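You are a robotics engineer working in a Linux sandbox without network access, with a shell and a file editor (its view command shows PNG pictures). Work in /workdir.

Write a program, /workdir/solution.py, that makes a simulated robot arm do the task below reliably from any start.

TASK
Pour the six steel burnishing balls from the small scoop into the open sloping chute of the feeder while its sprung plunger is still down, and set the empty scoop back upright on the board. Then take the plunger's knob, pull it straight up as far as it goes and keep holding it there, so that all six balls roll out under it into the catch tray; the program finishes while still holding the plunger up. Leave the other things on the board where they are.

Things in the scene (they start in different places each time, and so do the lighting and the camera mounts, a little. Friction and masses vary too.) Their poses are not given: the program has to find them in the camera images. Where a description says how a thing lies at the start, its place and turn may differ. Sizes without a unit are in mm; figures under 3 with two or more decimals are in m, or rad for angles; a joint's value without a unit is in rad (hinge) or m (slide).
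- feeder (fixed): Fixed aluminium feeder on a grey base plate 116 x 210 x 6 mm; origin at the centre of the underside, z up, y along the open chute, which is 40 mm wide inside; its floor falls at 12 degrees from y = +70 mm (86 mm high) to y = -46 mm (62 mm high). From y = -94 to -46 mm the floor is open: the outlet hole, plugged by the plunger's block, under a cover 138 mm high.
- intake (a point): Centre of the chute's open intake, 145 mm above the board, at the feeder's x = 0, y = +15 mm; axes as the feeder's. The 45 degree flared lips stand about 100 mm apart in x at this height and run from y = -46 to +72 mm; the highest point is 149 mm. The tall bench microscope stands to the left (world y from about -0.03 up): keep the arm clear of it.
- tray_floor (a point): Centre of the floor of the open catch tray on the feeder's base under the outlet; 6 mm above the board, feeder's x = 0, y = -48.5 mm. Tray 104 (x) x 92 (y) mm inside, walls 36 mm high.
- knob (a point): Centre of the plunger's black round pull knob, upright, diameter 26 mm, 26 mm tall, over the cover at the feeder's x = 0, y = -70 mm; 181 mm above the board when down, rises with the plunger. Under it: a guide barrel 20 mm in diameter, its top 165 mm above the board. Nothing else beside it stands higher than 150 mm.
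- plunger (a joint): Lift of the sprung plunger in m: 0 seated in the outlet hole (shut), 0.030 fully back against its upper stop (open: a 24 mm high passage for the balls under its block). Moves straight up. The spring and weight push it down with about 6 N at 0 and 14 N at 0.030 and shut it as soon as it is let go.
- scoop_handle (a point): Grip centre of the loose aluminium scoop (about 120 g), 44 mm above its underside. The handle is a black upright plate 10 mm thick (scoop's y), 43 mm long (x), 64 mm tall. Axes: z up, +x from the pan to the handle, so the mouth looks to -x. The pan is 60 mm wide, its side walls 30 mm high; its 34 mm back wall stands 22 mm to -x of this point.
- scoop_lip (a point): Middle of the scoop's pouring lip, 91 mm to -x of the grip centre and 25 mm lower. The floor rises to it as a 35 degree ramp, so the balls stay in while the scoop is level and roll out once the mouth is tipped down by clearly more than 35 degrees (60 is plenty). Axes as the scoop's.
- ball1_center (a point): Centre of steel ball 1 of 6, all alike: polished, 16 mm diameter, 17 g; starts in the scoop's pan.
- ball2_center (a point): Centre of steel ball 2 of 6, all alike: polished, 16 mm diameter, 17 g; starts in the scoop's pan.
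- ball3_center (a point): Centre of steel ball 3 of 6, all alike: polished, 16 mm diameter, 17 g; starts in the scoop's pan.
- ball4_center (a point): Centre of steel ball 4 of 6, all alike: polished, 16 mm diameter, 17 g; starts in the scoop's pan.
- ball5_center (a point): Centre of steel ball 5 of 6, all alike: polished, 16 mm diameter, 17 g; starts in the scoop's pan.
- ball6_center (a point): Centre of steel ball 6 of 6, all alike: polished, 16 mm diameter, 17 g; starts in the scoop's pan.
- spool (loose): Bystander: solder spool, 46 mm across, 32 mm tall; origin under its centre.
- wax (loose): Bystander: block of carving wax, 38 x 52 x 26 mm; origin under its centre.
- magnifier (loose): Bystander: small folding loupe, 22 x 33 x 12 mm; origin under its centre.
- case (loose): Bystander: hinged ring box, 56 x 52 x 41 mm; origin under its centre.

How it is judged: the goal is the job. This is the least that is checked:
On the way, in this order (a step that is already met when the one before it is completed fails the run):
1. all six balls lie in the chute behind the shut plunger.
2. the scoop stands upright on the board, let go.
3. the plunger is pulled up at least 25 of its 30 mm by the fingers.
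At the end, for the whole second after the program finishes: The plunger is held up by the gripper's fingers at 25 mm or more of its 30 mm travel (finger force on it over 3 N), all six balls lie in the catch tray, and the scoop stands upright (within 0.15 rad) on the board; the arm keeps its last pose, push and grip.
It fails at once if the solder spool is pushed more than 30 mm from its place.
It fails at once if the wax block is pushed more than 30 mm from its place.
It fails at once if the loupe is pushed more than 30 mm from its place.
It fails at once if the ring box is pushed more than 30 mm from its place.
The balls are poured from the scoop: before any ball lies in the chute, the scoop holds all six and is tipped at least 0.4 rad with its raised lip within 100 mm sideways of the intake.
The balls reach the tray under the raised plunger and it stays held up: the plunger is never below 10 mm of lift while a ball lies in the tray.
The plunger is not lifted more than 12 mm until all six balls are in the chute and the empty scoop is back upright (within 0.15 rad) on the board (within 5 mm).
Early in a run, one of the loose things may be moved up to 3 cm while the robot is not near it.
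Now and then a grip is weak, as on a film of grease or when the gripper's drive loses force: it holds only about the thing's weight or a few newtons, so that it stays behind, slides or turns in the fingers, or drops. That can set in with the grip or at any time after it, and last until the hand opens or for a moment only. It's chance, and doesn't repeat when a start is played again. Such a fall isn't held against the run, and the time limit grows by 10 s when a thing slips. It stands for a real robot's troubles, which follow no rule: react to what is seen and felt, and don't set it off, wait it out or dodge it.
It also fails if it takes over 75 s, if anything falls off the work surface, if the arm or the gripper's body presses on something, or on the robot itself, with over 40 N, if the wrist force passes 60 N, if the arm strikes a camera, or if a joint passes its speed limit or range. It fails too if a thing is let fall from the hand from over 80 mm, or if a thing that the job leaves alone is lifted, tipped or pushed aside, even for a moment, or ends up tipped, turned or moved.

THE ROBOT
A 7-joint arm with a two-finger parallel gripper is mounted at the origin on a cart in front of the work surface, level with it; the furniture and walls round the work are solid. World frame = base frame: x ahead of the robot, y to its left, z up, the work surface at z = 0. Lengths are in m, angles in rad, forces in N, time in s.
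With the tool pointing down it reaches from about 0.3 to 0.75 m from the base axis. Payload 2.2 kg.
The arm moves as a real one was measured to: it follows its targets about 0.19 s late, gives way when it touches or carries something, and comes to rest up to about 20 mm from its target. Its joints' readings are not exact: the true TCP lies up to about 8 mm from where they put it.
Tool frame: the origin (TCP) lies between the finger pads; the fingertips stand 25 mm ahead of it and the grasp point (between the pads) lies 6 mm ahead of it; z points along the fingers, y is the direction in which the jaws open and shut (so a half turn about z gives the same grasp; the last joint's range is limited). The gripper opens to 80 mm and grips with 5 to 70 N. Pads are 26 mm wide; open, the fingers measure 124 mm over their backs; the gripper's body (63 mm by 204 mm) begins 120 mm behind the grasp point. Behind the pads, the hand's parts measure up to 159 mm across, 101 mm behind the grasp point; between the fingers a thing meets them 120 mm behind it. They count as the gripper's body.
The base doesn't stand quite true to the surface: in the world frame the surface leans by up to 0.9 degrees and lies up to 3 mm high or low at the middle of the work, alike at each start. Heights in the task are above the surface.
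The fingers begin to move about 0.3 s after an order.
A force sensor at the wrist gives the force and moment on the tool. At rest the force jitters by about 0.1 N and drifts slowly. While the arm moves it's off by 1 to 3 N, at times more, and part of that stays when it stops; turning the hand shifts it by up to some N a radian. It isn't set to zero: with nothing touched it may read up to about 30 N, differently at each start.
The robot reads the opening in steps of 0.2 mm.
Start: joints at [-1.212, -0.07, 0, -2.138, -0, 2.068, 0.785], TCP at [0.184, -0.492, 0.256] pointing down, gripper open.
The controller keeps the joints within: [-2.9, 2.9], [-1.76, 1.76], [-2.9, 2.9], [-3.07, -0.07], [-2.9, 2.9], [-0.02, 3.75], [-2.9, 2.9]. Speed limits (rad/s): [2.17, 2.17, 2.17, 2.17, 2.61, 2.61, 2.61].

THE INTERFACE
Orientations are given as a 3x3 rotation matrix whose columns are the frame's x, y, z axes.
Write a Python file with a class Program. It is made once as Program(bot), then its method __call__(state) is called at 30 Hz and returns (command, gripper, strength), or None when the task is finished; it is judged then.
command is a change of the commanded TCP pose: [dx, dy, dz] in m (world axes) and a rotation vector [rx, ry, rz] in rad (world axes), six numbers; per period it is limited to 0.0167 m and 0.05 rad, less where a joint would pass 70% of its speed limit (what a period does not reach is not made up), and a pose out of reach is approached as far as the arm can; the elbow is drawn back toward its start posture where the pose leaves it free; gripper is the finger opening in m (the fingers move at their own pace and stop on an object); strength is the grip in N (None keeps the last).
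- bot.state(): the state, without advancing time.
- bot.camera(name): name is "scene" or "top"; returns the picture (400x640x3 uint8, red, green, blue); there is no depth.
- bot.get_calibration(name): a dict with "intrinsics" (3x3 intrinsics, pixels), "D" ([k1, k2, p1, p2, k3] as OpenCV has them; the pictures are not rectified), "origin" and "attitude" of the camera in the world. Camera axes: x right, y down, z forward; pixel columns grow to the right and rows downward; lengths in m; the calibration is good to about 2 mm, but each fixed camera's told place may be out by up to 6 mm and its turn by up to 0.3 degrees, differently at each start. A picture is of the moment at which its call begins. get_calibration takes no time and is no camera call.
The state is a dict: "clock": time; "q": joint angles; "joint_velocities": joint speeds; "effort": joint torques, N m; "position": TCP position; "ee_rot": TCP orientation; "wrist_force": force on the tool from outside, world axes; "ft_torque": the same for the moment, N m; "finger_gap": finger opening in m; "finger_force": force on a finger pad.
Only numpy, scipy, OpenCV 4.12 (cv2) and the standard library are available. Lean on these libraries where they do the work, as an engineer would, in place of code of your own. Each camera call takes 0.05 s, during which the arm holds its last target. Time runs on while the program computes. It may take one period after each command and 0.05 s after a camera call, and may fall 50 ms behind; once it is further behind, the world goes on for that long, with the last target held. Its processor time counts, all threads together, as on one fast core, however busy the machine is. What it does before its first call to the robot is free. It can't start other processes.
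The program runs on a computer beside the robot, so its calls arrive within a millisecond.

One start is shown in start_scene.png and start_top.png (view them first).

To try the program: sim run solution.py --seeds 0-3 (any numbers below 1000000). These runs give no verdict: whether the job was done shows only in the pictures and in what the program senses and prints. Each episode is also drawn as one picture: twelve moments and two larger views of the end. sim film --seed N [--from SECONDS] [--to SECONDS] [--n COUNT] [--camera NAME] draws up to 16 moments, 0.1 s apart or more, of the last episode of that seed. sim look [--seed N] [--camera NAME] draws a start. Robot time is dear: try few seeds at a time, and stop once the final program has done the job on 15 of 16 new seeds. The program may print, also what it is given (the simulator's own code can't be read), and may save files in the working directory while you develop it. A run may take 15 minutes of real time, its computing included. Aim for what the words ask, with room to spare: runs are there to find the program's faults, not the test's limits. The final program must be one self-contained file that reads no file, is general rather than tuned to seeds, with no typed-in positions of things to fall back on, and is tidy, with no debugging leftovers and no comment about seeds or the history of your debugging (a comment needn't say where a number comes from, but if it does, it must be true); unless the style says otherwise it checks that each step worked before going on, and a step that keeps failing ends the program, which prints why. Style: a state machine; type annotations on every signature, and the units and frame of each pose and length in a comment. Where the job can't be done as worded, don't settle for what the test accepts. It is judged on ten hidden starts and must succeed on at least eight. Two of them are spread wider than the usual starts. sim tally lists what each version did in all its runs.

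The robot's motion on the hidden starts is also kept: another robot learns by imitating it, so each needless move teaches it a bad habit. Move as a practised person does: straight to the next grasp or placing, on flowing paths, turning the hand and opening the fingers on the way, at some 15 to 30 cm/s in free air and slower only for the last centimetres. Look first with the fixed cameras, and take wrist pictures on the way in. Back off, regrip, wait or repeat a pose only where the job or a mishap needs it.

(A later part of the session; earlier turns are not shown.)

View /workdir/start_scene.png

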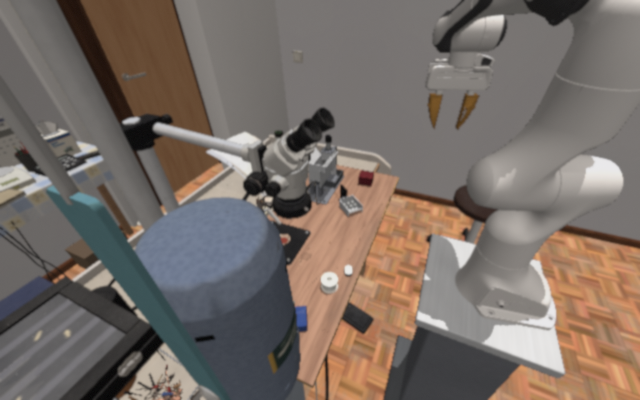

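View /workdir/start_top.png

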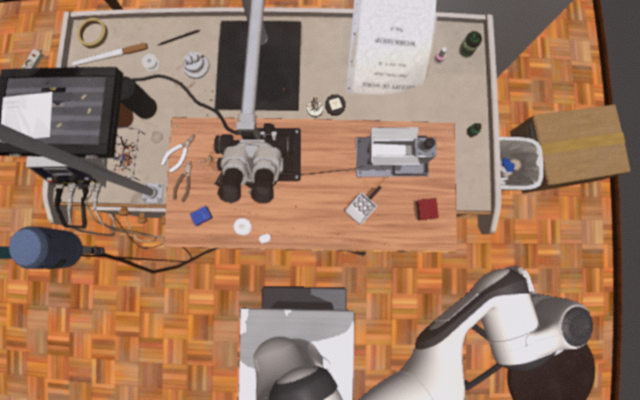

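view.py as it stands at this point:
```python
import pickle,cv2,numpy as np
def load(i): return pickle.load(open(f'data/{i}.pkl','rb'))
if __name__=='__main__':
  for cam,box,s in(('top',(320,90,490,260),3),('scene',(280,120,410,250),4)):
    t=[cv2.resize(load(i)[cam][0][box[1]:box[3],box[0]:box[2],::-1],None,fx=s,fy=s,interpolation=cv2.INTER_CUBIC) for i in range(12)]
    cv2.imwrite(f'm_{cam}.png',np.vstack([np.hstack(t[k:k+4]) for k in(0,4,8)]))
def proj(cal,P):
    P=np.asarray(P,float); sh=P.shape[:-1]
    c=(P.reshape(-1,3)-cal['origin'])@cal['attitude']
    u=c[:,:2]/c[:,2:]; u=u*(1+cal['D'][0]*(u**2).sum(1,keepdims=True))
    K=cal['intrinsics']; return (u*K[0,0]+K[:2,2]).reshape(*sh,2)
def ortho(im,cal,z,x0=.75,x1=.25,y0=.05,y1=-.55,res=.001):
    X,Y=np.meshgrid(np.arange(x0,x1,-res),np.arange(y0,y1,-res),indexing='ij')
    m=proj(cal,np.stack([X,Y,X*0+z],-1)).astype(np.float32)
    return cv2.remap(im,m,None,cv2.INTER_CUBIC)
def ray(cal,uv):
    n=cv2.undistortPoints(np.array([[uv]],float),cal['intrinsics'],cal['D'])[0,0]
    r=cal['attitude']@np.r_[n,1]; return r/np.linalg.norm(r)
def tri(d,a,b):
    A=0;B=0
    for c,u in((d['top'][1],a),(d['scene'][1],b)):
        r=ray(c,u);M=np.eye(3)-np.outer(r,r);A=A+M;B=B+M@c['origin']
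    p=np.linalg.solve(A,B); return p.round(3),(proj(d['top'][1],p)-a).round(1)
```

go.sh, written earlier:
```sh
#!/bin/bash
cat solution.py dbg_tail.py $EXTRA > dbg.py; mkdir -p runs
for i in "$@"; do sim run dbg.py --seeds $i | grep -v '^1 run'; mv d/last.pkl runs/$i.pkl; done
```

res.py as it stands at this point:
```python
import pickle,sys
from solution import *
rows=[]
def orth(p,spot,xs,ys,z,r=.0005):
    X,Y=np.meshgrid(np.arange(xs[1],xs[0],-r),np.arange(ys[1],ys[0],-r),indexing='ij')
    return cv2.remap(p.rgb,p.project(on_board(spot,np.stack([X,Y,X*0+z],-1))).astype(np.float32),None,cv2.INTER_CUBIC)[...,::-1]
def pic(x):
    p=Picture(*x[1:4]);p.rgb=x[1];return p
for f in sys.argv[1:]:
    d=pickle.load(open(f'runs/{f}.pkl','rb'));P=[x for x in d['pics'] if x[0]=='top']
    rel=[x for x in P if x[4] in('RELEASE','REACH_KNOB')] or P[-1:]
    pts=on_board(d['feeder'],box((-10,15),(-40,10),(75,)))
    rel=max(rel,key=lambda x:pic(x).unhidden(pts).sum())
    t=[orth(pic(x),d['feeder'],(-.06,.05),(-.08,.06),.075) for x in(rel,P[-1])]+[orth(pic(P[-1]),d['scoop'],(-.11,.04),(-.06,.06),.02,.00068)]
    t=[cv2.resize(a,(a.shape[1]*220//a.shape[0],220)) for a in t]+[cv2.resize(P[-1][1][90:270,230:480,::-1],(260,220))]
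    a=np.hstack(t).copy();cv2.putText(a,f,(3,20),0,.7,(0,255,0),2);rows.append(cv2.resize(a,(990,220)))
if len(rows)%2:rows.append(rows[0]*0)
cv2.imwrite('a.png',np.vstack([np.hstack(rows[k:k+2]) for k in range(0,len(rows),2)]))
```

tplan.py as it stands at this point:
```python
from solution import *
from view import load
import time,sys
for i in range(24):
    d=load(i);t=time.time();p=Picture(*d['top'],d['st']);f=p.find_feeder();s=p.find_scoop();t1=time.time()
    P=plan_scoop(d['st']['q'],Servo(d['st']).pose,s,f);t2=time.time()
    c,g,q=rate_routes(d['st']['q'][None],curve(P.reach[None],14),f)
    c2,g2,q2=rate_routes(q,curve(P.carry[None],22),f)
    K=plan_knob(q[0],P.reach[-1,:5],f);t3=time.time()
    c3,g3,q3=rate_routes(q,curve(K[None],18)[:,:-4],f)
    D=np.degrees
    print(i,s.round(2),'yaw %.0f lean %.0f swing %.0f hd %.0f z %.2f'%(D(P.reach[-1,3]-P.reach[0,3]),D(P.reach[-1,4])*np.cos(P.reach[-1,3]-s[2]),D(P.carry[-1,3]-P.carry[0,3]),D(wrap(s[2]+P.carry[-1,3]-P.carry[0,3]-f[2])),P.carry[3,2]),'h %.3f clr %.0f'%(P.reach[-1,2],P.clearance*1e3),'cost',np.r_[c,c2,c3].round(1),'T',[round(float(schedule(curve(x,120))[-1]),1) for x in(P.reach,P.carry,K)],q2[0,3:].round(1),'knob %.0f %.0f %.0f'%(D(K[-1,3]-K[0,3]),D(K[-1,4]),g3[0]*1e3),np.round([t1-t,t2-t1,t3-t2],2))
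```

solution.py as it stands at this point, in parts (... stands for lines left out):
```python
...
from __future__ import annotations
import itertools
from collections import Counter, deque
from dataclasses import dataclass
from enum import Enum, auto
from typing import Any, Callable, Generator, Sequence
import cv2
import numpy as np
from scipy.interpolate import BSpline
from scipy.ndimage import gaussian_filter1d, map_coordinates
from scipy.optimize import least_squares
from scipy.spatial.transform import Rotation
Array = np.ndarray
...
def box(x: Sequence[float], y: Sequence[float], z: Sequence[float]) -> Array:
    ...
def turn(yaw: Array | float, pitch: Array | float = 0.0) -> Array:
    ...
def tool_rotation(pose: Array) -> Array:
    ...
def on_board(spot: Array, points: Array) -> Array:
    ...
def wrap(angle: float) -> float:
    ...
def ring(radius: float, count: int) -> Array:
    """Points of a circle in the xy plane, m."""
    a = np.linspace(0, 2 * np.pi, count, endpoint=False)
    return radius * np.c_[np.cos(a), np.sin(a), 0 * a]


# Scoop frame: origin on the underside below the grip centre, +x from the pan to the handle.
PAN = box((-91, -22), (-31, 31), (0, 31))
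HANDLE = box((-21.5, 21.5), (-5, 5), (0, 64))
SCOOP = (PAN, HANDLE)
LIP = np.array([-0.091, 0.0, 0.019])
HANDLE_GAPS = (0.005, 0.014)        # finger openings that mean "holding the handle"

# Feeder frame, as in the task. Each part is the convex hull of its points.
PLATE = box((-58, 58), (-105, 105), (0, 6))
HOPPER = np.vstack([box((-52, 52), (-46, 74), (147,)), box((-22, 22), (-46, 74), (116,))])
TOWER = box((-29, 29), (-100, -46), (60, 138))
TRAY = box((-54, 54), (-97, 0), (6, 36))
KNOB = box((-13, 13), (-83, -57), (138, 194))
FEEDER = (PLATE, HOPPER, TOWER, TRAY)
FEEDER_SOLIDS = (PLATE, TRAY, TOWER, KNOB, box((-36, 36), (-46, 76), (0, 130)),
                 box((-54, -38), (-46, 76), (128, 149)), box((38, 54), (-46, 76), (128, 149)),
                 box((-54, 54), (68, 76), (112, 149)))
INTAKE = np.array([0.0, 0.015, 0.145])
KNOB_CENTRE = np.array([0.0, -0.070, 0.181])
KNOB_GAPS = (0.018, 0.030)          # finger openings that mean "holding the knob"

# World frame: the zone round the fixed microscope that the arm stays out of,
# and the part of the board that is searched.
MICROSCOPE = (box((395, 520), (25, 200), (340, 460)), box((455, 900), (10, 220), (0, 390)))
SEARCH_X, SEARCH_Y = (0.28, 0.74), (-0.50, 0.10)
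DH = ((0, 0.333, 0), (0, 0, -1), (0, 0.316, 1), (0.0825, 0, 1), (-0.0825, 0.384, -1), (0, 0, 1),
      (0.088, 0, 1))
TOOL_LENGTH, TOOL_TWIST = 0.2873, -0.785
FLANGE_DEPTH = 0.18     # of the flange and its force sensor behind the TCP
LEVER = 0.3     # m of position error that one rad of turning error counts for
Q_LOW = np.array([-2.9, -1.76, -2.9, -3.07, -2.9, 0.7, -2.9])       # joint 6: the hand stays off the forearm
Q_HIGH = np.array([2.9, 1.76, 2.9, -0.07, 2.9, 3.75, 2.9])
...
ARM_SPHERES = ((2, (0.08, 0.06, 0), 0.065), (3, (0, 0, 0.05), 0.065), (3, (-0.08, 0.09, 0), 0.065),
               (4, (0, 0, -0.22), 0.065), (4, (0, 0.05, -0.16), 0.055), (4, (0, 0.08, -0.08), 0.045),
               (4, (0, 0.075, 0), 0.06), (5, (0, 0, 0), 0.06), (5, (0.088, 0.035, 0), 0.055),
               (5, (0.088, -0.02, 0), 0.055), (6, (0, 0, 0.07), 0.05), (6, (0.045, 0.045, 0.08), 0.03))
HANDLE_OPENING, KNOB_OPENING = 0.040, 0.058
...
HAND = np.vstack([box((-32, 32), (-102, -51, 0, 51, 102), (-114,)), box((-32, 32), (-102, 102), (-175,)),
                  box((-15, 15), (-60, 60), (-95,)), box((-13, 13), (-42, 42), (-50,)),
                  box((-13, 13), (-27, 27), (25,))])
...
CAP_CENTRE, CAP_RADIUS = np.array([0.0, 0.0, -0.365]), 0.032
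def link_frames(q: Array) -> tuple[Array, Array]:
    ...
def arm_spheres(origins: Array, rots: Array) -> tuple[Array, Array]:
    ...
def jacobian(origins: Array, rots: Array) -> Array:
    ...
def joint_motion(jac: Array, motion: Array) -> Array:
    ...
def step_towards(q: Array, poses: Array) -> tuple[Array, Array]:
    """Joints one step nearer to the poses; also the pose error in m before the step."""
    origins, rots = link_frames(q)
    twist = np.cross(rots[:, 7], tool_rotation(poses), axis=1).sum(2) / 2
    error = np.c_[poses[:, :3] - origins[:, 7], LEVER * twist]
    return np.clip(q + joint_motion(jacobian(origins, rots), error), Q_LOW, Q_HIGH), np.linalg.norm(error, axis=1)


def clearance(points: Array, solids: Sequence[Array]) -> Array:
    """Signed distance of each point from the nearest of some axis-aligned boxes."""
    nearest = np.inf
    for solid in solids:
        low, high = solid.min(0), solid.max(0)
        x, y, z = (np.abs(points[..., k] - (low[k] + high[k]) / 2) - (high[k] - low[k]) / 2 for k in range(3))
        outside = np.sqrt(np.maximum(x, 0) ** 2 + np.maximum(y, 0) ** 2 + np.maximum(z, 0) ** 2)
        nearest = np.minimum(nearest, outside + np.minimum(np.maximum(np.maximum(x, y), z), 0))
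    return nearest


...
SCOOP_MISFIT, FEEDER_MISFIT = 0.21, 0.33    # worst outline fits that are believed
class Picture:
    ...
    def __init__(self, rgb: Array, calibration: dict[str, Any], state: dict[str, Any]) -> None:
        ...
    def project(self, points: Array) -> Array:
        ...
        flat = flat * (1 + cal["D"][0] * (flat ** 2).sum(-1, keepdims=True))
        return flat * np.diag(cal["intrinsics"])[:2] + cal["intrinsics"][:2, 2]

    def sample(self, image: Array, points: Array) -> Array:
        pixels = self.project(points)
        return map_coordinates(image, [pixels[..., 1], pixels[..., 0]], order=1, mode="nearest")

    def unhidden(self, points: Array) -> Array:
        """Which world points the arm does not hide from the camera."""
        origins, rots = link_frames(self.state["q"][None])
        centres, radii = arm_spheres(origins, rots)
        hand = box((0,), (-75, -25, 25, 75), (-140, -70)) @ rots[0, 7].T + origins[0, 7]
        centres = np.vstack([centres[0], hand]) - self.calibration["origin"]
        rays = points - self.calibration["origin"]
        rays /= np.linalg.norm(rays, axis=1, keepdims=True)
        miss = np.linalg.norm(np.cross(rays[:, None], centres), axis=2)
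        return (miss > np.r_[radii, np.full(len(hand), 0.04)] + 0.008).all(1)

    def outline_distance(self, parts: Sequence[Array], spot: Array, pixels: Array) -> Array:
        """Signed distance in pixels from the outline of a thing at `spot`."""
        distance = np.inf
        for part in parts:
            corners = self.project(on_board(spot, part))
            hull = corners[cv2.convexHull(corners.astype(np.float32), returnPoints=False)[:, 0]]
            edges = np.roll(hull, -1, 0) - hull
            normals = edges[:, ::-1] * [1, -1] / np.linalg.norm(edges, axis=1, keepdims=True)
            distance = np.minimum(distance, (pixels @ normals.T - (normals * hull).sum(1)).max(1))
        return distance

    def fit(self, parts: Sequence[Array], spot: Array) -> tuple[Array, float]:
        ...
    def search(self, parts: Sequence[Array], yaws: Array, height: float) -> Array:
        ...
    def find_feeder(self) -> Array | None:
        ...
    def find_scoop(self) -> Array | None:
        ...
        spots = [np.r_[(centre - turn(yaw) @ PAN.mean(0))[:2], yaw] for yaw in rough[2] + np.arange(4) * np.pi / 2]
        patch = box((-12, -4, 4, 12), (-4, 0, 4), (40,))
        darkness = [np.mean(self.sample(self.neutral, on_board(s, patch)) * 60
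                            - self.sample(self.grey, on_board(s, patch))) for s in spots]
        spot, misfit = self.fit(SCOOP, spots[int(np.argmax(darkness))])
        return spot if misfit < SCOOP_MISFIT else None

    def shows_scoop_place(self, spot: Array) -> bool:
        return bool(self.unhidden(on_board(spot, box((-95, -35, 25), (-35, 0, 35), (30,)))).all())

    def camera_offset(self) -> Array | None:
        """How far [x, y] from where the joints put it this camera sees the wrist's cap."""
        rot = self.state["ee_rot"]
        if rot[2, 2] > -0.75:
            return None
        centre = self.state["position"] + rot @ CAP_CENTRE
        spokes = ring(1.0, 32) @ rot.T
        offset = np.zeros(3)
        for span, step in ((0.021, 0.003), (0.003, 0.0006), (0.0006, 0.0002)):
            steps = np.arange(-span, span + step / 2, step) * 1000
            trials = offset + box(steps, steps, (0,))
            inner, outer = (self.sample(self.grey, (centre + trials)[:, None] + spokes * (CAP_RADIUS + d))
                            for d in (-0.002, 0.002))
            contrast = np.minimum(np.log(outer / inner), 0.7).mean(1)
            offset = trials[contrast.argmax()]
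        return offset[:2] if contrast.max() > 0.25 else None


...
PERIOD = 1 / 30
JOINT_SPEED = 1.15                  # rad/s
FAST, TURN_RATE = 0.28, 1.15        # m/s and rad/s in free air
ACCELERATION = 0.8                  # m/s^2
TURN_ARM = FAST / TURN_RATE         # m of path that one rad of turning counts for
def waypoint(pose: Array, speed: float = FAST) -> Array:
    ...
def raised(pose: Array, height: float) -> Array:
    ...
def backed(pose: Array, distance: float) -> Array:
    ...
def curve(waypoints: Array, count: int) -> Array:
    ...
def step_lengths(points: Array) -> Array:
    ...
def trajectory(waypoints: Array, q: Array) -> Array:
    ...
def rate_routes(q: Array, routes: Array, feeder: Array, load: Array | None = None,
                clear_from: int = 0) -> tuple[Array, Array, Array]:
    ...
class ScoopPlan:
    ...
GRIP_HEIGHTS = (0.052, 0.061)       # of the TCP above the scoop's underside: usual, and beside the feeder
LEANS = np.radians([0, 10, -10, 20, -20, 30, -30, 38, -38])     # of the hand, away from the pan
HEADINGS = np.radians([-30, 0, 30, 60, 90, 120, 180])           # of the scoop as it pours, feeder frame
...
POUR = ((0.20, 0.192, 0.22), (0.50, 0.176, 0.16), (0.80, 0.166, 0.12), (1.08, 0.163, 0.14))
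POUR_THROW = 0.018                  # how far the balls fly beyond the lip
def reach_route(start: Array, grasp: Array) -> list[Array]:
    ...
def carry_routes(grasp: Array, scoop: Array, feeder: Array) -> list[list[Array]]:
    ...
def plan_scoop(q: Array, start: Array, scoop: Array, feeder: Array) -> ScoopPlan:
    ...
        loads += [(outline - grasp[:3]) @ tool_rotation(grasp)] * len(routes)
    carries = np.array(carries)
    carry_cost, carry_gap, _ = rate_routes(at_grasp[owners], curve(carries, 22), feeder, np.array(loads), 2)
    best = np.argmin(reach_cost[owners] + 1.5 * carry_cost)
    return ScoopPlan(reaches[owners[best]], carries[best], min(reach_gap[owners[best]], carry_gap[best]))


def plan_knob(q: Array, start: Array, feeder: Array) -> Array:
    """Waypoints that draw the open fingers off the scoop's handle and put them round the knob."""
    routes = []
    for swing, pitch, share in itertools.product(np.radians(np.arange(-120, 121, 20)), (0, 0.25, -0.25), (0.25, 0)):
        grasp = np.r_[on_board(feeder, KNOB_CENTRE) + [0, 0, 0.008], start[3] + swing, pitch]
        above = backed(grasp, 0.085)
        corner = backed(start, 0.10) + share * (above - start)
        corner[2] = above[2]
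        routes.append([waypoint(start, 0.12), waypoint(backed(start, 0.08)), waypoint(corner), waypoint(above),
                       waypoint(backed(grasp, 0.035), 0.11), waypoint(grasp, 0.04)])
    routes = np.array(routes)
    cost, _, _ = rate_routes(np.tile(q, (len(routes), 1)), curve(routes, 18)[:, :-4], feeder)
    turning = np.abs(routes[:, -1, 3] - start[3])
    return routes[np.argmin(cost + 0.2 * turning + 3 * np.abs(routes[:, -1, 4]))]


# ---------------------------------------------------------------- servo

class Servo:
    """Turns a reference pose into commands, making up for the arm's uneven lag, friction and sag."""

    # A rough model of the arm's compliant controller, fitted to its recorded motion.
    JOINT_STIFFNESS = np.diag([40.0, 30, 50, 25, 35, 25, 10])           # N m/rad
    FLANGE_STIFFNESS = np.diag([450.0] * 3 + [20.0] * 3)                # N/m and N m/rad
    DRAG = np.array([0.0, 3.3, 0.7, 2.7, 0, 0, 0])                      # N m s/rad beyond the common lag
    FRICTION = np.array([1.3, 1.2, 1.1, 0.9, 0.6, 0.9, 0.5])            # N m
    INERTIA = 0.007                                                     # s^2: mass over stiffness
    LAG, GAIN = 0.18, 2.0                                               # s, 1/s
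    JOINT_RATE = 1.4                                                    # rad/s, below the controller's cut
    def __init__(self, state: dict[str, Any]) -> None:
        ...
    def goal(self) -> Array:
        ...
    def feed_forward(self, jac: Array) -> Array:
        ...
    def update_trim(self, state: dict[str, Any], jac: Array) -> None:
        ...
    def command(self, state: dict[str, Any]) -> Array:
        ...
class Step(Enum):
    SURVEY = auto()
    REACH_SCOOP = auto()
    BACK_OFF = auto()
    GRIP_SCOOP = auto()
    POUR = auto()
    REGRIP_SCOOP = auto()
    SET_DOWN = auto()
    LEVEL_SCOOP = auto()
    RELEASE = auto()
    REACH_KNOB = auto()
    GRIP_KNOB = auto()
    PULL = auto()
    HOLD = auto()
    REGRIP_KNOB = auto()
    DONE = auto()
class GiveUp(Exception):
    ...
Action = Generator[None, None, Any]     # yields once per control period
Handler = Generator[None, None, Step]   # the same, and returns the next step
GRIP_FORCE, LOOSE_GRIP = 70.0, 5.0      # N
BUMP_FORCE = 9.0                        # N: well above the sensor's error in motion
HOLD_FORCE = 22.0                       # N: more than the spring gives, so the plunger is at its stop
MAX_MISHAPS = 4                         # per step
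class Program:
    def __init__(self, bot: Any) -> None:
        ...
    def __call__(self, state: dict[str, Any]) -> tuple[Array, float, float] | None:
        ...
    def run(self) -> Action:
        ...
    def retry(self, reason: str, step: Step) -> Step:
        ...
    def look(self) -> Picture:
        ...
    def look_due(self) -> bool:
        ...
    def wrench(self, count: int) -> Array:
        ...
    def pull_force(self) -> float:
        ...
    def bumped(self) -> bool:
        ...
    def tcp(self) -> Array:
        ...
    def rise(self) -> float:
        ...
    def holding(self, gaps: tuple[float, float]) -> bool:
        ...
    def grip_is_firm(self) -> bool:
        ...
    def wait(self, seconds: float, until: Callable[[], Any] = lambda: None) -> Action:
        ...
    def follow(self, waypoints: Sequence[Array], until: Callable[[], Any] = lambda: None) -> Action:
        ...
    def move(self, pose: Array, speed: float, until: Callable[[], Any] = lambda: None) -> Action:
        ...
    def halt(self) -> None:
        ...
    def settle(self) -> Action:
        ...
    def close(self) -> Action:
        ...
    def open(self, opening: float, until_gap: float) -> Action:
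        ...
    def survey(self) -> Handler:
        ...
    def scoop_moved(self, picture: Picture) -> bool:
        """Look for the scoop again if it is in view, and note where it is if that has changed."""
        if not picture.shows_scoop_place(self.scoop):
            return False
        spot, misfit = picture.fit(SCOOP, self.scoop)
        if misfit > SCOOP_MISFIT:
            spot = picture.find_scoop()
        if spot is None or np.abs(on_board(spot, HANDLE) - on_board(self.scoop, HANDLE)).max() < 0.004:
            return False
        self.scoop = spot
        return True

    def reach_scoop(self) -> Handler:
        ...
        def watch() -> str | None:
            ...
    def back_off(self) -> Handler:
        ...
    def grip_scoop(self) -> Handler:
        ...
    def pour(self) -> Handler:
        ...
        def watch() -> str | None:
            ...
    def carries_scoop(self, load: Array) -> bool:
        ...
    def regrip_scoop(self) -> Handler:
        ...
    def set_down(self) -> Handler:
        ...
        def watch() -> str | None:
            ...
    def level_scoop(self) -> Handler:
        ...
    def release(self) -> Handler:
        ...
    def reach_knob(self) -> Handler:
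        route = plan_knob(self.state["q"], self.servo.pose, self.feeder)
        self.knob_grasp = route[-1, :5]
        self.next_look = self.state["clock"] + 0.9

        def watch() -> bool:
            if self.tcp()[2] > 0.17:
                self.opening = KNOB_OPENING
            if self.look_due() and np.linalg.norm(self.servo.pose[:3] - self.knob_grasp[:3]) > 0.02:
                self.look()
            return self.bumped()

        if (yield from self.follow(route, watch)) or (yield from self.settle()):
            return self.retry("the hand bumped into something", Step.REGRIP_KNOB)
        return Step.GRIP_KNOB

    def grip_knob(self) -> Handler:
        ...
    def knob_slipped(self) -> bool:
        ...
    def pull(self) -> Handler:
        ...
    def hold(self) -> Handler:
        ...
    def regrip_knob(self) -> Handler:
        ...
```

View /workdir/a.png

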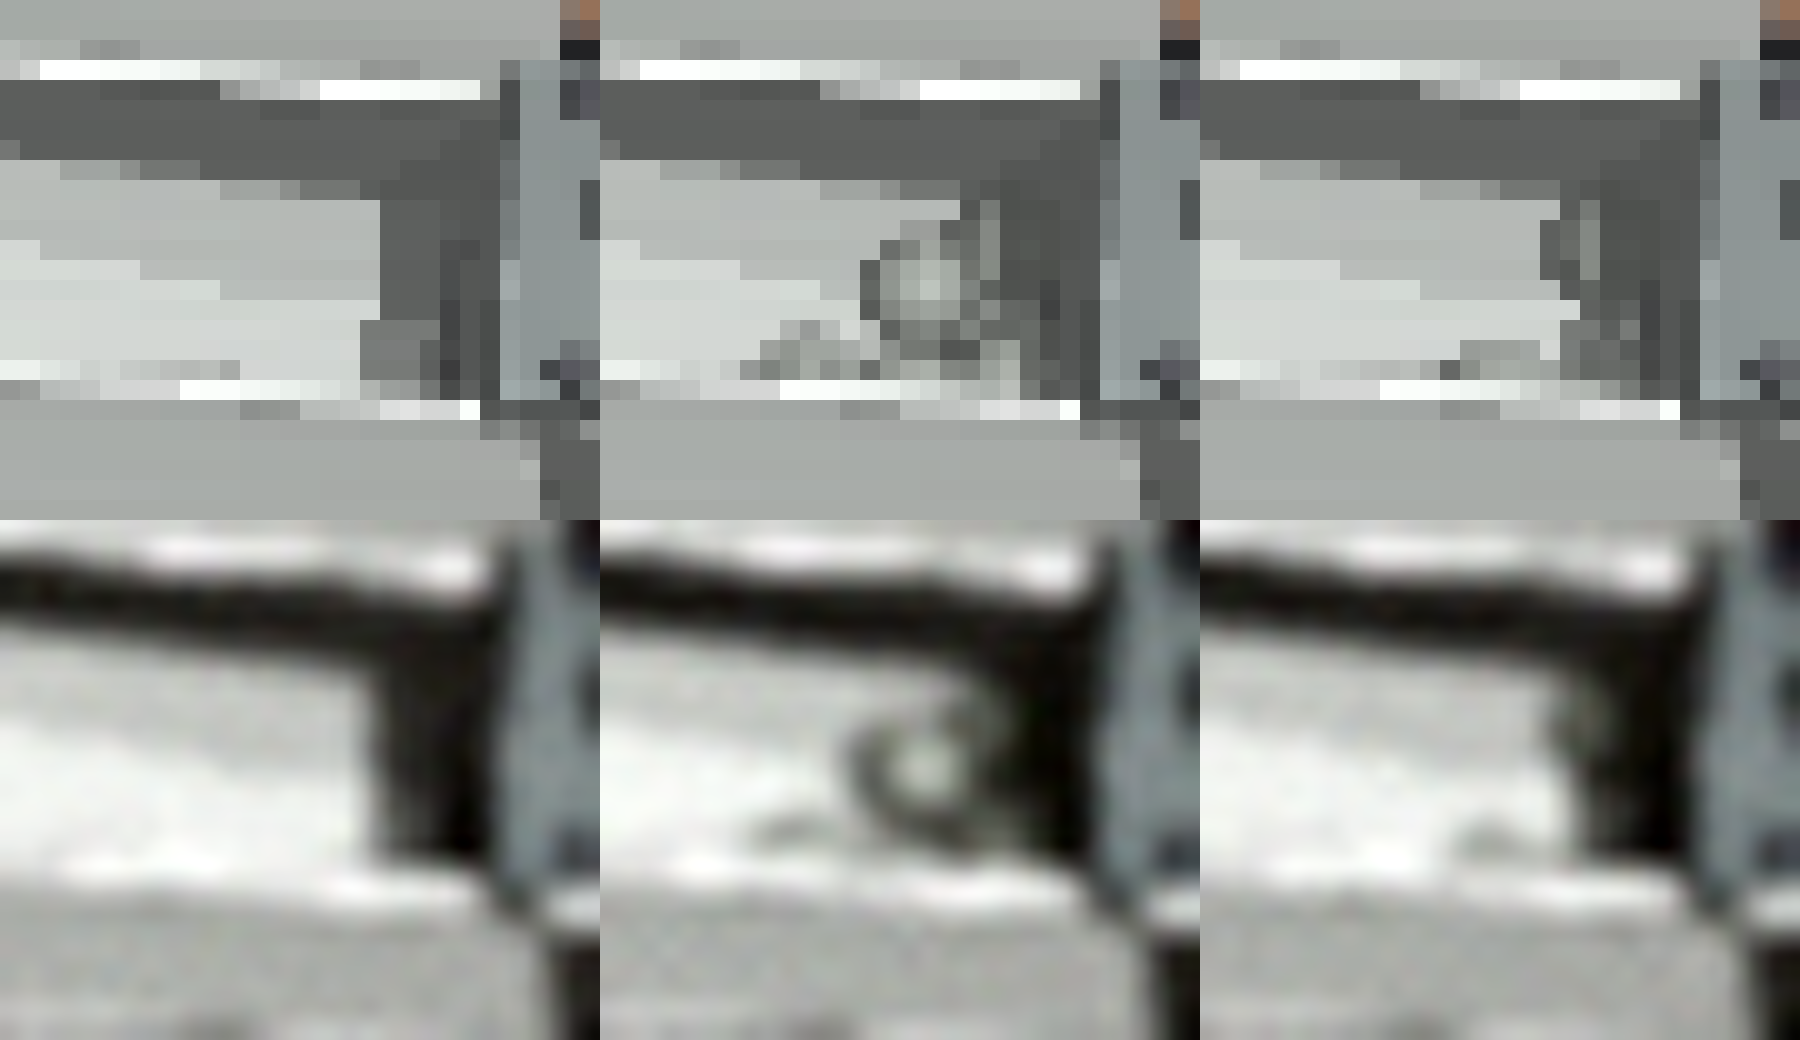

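```bash
cd /workdir; cat > vis.py <<'E'
from solution import *
from view import load
for i in range(24):
    d=load(i);p=Picture(*d['top'],d['st']);f=p.find_feeder();out=[]
    C=[(az,t) for t in(0,15,25,35,45,55) for az in range(120,300,15)]
    # az: direction in which the wrist lies from the knob
    g=np.array([np.r_[on_board(f,KNOB_CENTRE)+[0,0,.038],np.radians(az)-np.pi,-np.radians(t)] for az,t in C])
    st=np.r_[.42,-.25,.25,0,0]
    R=np.array([[waypoint(Servo(d['st']).pose),waypoint(st),waypoint(x)] for x in g])
    c,gap,q=rate_routes(np.tile(d['st']['q'],(len(C),1)),curve(R,16),f,None,15)
    pts=on_board(f,box((-5,15),(-42,-5),(75,)))
    for k,(az,t) in enumerate(C):
        p.state={'q':q[k]};ok=p.unhidden(pts).all()
        if ok and q[k,3]<-1: out.append((t,az))
    print(i,f.round(2),out[:9])
E
python3 vis.py
```

```text
0 [ 0.6  -0.31 -0.2 ] [(15, 240), (15, 255), (15, 270), (25, 225), (25, 240), (25, 255), (35, 225), (35, 240), (35, 255)]
1 [ 0.57 -0.22  0.18] [(25, 240), (25, 255), (25, 270), (25, 285), (35, 225), (35, 240), (35, 255), (35, 270), (45, 225)]
2 [ 0.6  -0.26 -0.17] [(25, 240), (25, 255), (25, 270), (35, 225), (35, 240), (35, 255), (45, 225), (45, 240), (45, 255)]
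3 [ 0.6  -0.3   0.03] [(25, 225), (25, 240), (25, 255), (35, 225), (35, 240), (45, 225), (45, 240), (55, 210), (55, 225)]
4 [ 0.6  -0.32 -0.17] [(15, 240), (15, 255), (15, 270), (25, 225), (25, 240), (25, 255), (35, 225), (35, 240), (45, 210)]
5 [ 0.53 -0.21  0.17] [(25, 240), (25, 255), (25, 270), (25, 285), (35, 225), (35, 240), (35, 255), (35, 270), (35, 285)]
6 [ 0.61 -0.26 -0.05] [(25, 240), (25, 255), (25, 270), (35, 225), (35, 240), (35, 255), (45, 225), (45, 240), (45, 255)]
7 [ 0.59 -0.31 -0.11] [(15, 240), (15, 255), (15, 270), (25, 225), (25, 240), (25, 255), (35, 225), (35, 240), (45, 210)]
8 [ 0.58 -0.2   0.11] [(25, 240), (25, 255), (25, 270), (25, 285), (35, 240), (35, 255), (35, 270), (45, 225), (45, 240)]
9 [ 0.62 -0.23  0.1 ] [(25, 240), (25, 255), (35, 240), (35, 255), (45, 225), (45, 240), (45, 255), (55, 225), (55, 240)]
10 [ 0.59 -0.19 -0.14] [(25, 240), (25, 255), (25, 270), (25, 285), (35, 225), (35, 240), (35, 255), (35, 270), (35, 285)]
11 [ 0.6  -0.26 -0.19] [(25, 240), (25, 255), (25, 270), (35, 225), (35, 240), (35, 255), (45, 210), (45, 225), (45, 240)]
12 [ 0.55 -0.14 -0.13] [(25, 255), (35, 225), (35, 240), (35, 255), (35, 270), (35, 285), (45, 225), (45, 240), (45, 255)]
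13 [ 0.62 -0.26 -0.1 ] [(25, 240), (25, 255), (35, 225), (35, 240), (35, 255), (45, 225), (45, 240), (55, 210), (55, 225)]
14 [ 0.6  -0.29  0.08] [(25, 240), (25, 255), (35, 225), (35, 240), (35, 255), (45, 225), (45, 240), (55, 210), (55, 225)]
15 [ 0.61 -0.27 -0.19] [(25, 240), (25, 255), (25, 270), (35, 225), (35, 240), (35, 255), (45, 225), (45, 240), (45, 255)]
16 [ 0.59 -0.18 -0.06] [(25, 240), (25, 255), (25, 270), (25, 285), (35, 240), (35, 255), (35, 270), (35, 285), (45, 225)]
17 [ 0.55 -0.3  -0.06] [(25, 225), (25, 240), (25, 255), (25, 270), (35, 225), (35, 240), (35, 255), (45, 210), (45, 225)]
18 [ 0.61 -0.31 -0.17] [(25, 225), (25, 240), (25, 255), (35, 225), (35, 240), (45, 210), (45, 225), (45, 240), (55, 210)]
19 [ 0.55 -0.2  -0.17] [(25, 240), (25, 255), (25, 270), (25, 285), (35, 225), (35, 240), (35, 255), (35, 270), (35, 285)]
20 [ 0.59 -0.22  0.01] [(25, 240), (25, 255), (25, 270), (25, 285), (35, 225), (35, 240), (35, 255), (35, 270), (45, 225)]
21 [ 0.59 -0.32 -0.03] [(25, 225), (25, 240), (25, 255), (35, 225), (35, 240), (45, 210), (45, 225), (45, 240), (55, 210)]
22 [ 0.6  -0.15  0.06] [(25, 240), (25, 255), (25, 270), (25, 285), (35, 240), (35, 255), (35, 270), (35, 285), (45, 225)]
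23 [ 0.58 -0.13 -0.05] [(25, 255), (25, 270), (25, 285), (35, 240), (35, 255), (35, 270), (35, 285), (45, 225), (45, 240)]
```

```bash
cd /workdir; python3 - <<'E'
s=open('solution.py').read()
a=s.index('    def unhidden');b=s.index('    def outline_distance')
s=s[:a]+'''    def shows(self, points: Array) -> bool:
        return bool(in_view(self.state["q"][None], self.calibration["origin"], points)[0])

'''+s[b:]
a=s.index('    def shows_scoop_place');b=s.index('    def camera_offset')
s=s[:a]+s[b:]
s=s.replace("picture.shows_scoop_place(self.scoop)","picture.shows(on_board(self.scoop, SCOOP_PLACE))")
s=s.replace("LIP = np","SCOOP_PLACE = box((-95, -35, 25), (-35, 0, 35), (30,))\nLIP = np")
s=s.replace("INTAKE = np","CHUTE_END = box((-5, 15), (-42, -5), (75,))     # where the balls wait behind the plunger\nINTAKE = np")
s=s.replace('''def clearance(''','''def in_view(q: Array, camera: Array, points: Array) -> Array:
    """For each row of joints, whether a camera at `camera` sees all the points past the arm."""
    origins, rots = link_frames(q)
    centres, radii = arm_spheres(origins, rots)
    hand = origins[:, 7:] + box((0,), (-75, -25, 25, 75), (-140,)) @ rots[:, 7].transpose(0, 2, 1)
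    centres, radii = np.concatenate([centres, hand], 1) - camera, np.r_[radii, [0.04] * 4]
    rays = (points - camera) / np.linalg.norm(points - camera, axis=1, keepdims=True)
    miss = np.linalg.norm(np.cross(rays[:, None], centres[:, None]), axis=-1)
    return (miss > radii + 0.008).all((1, 2))


def clearance(''')
a=s.index('def plan_knob');b=s.index('# ---------------------------------------------------------------- servo')
s=s[:a]+'''def plan_knob(q: Array, start: Array, feeder: Array, camera: Array) -> Array:
    """Waypoints that draw the open fingers off the scoop's handle and put them round the knob.

    The hand leans to the robot's right, by as little as lets the camera watch the chute.
    """
    routes = []
    for away, lean, side, share in itertools.product(np.radians([45, 60, 75, 90]), (0.3, 0.45, 0.6), (1, -1), (0.25, 0)):
        yaw = start[3] + wrap(away + (side < 0) * np.pi - start[3])
        grasp = np.r_[on_board(feeder, KNOB_CENTRE) + [0, 0, 0.006], yaw, -side * lean]
        above = backed(grasp, 0.04) + [0, 0, 0.05, 0, 0]
        corner = backed(start, 0.10) + share * (above - start)
        corner[2] = above[2]
        routes.append([waypoint(start, 0.12), waypoint(backed(start, 0.08)), waypoint(corner), waypoint(above),
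                       waypoint(raised(backed(grasp, 0.015), 0.02), 0.11), waypoint(grasp, 0.04)])
    routes = np.array(routes)
    cost, _, q = rate_routes(np.tile(q, (len(routes), 1)), curve(routes, 18)[:, :-4], feeder)
    cost += 3 * np.abs(routes[:, -1, 4]) + 4 * ~in_view(q, camera, on_board(feeder, CHUTE_END))
    return routes[np.argmin(cost)]


'''+s[b:]
s=s.replace('plan_knob(self.state["q"], self.servo.pose, self.feeder)','plan_knob(self.state["q"], self.servo.pose, self.feeder, self.bot.get_calibration("top")["origin"])')
s=s.replace('''        if rot[2, 2] > -0.75:
            return None
        centre = self.state["position"] + rot @ CAP_CENTRE
''','''        centre = self.state["position"] + rot @ CAP_CENTRE
        sight = centre - self.calibration["origin"]
        if sight @ rot[:, 2] < 0.8 * np.linalg.norm(sight):
            return None
''')
open('solution.py','w').write(s)
E
sed -i 's/plan_knob(q\[0\],P.reach\[-1,:5\],f)/plan_knob(q[0],P.reach[-1,:5],f,p.calibration["origin"])/;s/round(float(schedule(curve(x,120))\[-1\]),1) for x in(P.reach,P.carry,K)/round(len(trajectory(x,y))\/30,1) for x,y in((P.reach,d["st"]["q"]),(P.carry,q[0]),(K,q[0]))/' tplan.py
sed -i 's/pic(x).unhidden(pts).sum()/pic(x).shows(pts)/' res.py
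cat > x_hold.py <<'E'
def _hold(s):
    for k in range(16):
        s.bot.camera('top');yield from s.wait(.25)
    print("HOLD", round(s.rise(), 4), (s.wrench(5) - s.unloaded).round(1))
    return Step.DONE
Program.hold=_hold
PEEK=False
E
cat > holdv.py <<'E'
import pickle,sys
from solution import *
rows=[]
for f in sys.argv[1:]:
    d=pickle.load(open(f'runs/{f}.pkl','rb'));P=[x for x in d['pics'] if x[0]=='top']
    H=[x for x in P if x[4] in('GRIP_KNOB','HOLD')];H=([P[0]]+[x for x in P if x[4]=='RELEASE'][:1]+H[:7]+H[7:][-1:]+[P[-1]]*9)[:10]
    X,Y=np.meshgrid(np.arange(.035,-.06,-.0005),np.arange(.03,-.06,-.0005),indexing='ij')
    t=[cv2.remap(x[1],Picture(*x[1:4]).project(on_board(d['feeder'],np.stack([X,Y,X*0+.072],-1))).astype(np.float32),None,cv2.INTER_CUBIC)[...,::-1].copy() for x in H]
    for a,x in zip(t,H):cv2.putText(a,f"{f} {x[3]['clock']:.1f}",(3,185),0,.5,(0,255,0),1)
    rows.append(np.hstack(t))
cv2.imwrite('a.png',np.vstack(rows))
E
OMP_NUM_THREADS=1 python3 tplan.py | cut -c1-3,90-; EXTRA=x_hold.py ./go.sh 13 10 16; python3 holdv.py 13 10 16
```

View /workdir/a.png

```text
0 [5] T [3.3, 4.1, 3.1] [-2.1  1.1  2.7 -1.2] knob -46 17 20 [0.13 0.11 0.06]
1 [6] T [3.0, 3.7, 3.1] [-1.1  0.4  1.2  1.8] knob -44 17 26 [0.12 0.1  0.06]
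2 [ 1.6] T [3.4, 3.6, 3.0] [-1.1  0.9  1.2  1.9] knob 22 17 18 [0.12 0.1  0.06]
3 [.8] T [2.9, 4.4, 3.3] [-1.6  0.8  1.8  1.9] knob 69 -17 28 [0.12 0.1  0.06]
4 [1.4] T [2.9, 4.7, 2.9] [-2.2  0.7  2.9 -1. ] knob -32 17 21 [0.12 0.1  0.06]
5 [1.4] T [3.0, 5.1, 2.9] [-2.4  1.2  2.7 -0.7] knob -34 26 21 [0.11 0.1  0.06]
6 [.6] T [3.2, 4.3, 3.0] [-2.3  0.4  3.3 -0.1] knob -14 17 26 [0.12 0.1  0.06]
7 [5] T [3.3, 3.6, 3.0] [-1.7  0.8  1.9 -1.3] knob 32 -17 27 [0.12 0.11 0.06]
8 [.4] T [3.0, 5.3, 3.0] [-2.4  2.   2.6 -1.5] knob 29 17 27 [0.12 0.11 0.06]
9 [ 1.8] T [3.4, 4.6, 3.2] [-1.6  1.   1.6  1.7] knob -69 17 27 [0.12 0.11 0.06]
10 1 1.4] T [3.1, 3.8, 2.8] [-1.5  0.7  1.5  1.8] knob -2 26 25 [0.12 0.1  0.05]
11  1.5] T [3.0, 4.6, 3.0] [-2.3  1.   3.  -1.2] knob -21 17 26 [0.12 0.1  0.05]
12  1.8] T [3.3, 5.0, 3.7] [-2.6  2.2  1.8 -2. ] knob 79 -26 24 [0.12 0.1  0.06]
13  2.3] T [3.5, 3.7, 3.2] [-1.6  1.3  1.6  1.6] knob 10 17 26 [0.11 0.1  0.05]
14 1.9] T [3.2, 4.8, 3.4] [-1.6  0.7  1.7  1.9] knob 78 -17 27 [0.12 0.1  0.06]
15 2] T [3.4, 3.7, 2.8] [-1.2  0.5  1.5  1.9] knob -18 17 8 [0.12 0.1  0.06]
16 2] T [3.2, 4.3, 2.8] [-1.5  0.6  1.5  1.8] knob 6 26 25 [0.12 0.1  0.05]
17 .6] T [3.3, 4.7, 3.0] [-2.3  2.   2.8 -1.6] knob -52 17 27 [0.12 0.1  0.06]
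18 5 1.7] T [3.5, 4.1, 3.2] [-1.6  1.3  1.6  1.6] knob -61 17 27 [0.12 0.11 0.06]
19 3.7 11.1] T [3.5, 3.9, 2.9] [-2.4 -0.9  2.9  1.9] knob -33 26 -2 [0.12 0.1  0.05]
20  2.1] T [3.3, 3.7, 2.9] [-1.1  0.7  1.2  1.8] knob -28 17 11 [0.12 0.1  0.05]
21 5 1.8] T [3.6, 4.4, 3.8] [-0.4 -0.1  1.   0.3] knob 41 -26 26 [0.11 0.1  0.05]
22 2 1.6] T [3.2, 3.9, 3.0] [-2.3  1.9  1.7  1.2] knob 21 26 25 [0.12 0.1  0.05]
23 .5 1.4] T [3.3, 4.0, 2.9] [-2.5  2.1  1.7  1.1] knob 3 26 24 [0.12 0.1  0.06]
seed 13: ran (23.46 s, 0.21 s of it while the program computed)
  peaks (forces smoothed over 0.04 s; joint_speed as a share of its limit): {'wrist_N': 22.17, 'joint_speed': 0.48}
  printed:
    4.04 GRIP_SCOOP gap 40.0 off [-0.2  5.2] err [-1.2  2.1  1.1]
       POUR err [-1.   0.3  0.5] gap 7.9
    WEIGH 3.3 -0.393 -0.15 0.11
    TOUCH touch -0.0 -1.5
    12.61 RELEASE gap 7.9 off [-0.2  5.2] err [0. 0. 0.]
    16.36 GRIP_KNOB gap 57.9 off [-0.2  5.2] err [ 1.  -0.6  1.8]
       PULL err [-1.5  2.  -4. ] gap 22.4
    HOLD 0.0312 [  6.9  -1.  -21.1  -2.1  -0.2  -0.9]
    Done: the plunger is held at its upper stop.
    22.16 DONE gap 22.4 off [-0.2  5.2] err [ -1.7   1.8 -43.4]
seed 13 drawn, picture: /workdir/pics/film_32_13.png
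seed 10: ran (23.35 s, 0.22 s of it while the program computed)
  peaks (forces smoothed over 0.04 s; joint_speed as a share of its limit): {'wrist_N': 19.48, 'joint_speed': 0.46}
  printed:
    3.65 GRIP_SCOOP gap 40.0 off [-2.6  2.8] err [-0.   0.7  1.7]
       POUR err [-0.6  0.5  0.9] gap 7.9
    WEIGH 3.56 -0.023 0.045 0.031
    TOUCH None -0.0 -1.4
    12.95 RELEASE gap 7.9 off [-2.6  2.8] err [0. 0. 0.]
    16.28 GRIP_KNOB gap 57.9 off [-2.2  2.8] err [ 1.8 -0.7  2.1]
       PULL err [ 2.5 -0.7 -3.4] gap 22.4
    HOLD 0.0311 [  5.   -1.3 -18.9  -1.9   0.3  -0.6]
    Done: the plunger is held at its upper stop.
    22.05 DONE gap 22.4 off [-2.2  2.8] err [  2.3  -1.2 -41.8]
seed 10 drawn, picture: /workdir/pics/film_33_10.png
seed 16: ran (24.65 s, 0.22 s of it while the program computed)
  peaks (forces smoothed over 0.04 s; joint_speed as a share of its limit): {'wrist_N': 23.23, 'joint_speed': 0.38}
  printed:
    3.68 GRIP_SCOOP gap 40.0 off [-6.8 -4.2] err [-1.2  0.2  1.5]
       POUR err [-1.4 -0.5  0.5] gap 7.9
    WEIGH 3.34 0.075 0.075 0.0
    TOUCH touch 0.0003 -1.7
    14.02 RELEASE gap 7.9 off [-6.8 -4.2] err [0. 0. 0.]
    17.35 GRIP_KNOB gap 57.9 off [-6.4 -2. ] err [-1.   0.8  1.3]
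       PULL err [-4.   1.4 -2.3] gap 22.4
    HOLD 0.0321 [ -0.4   0.6 -23.1  -2.8  -0.1  -0. ]
    Done: the plunger is held at its upper stop.
    23.35 DONE gap 22.4 off [-6.4 -2. ] err [ -4.1   1.5 -49.4]
seed 16 drawn, picture: /workdir/pics/film_34_16.png
```

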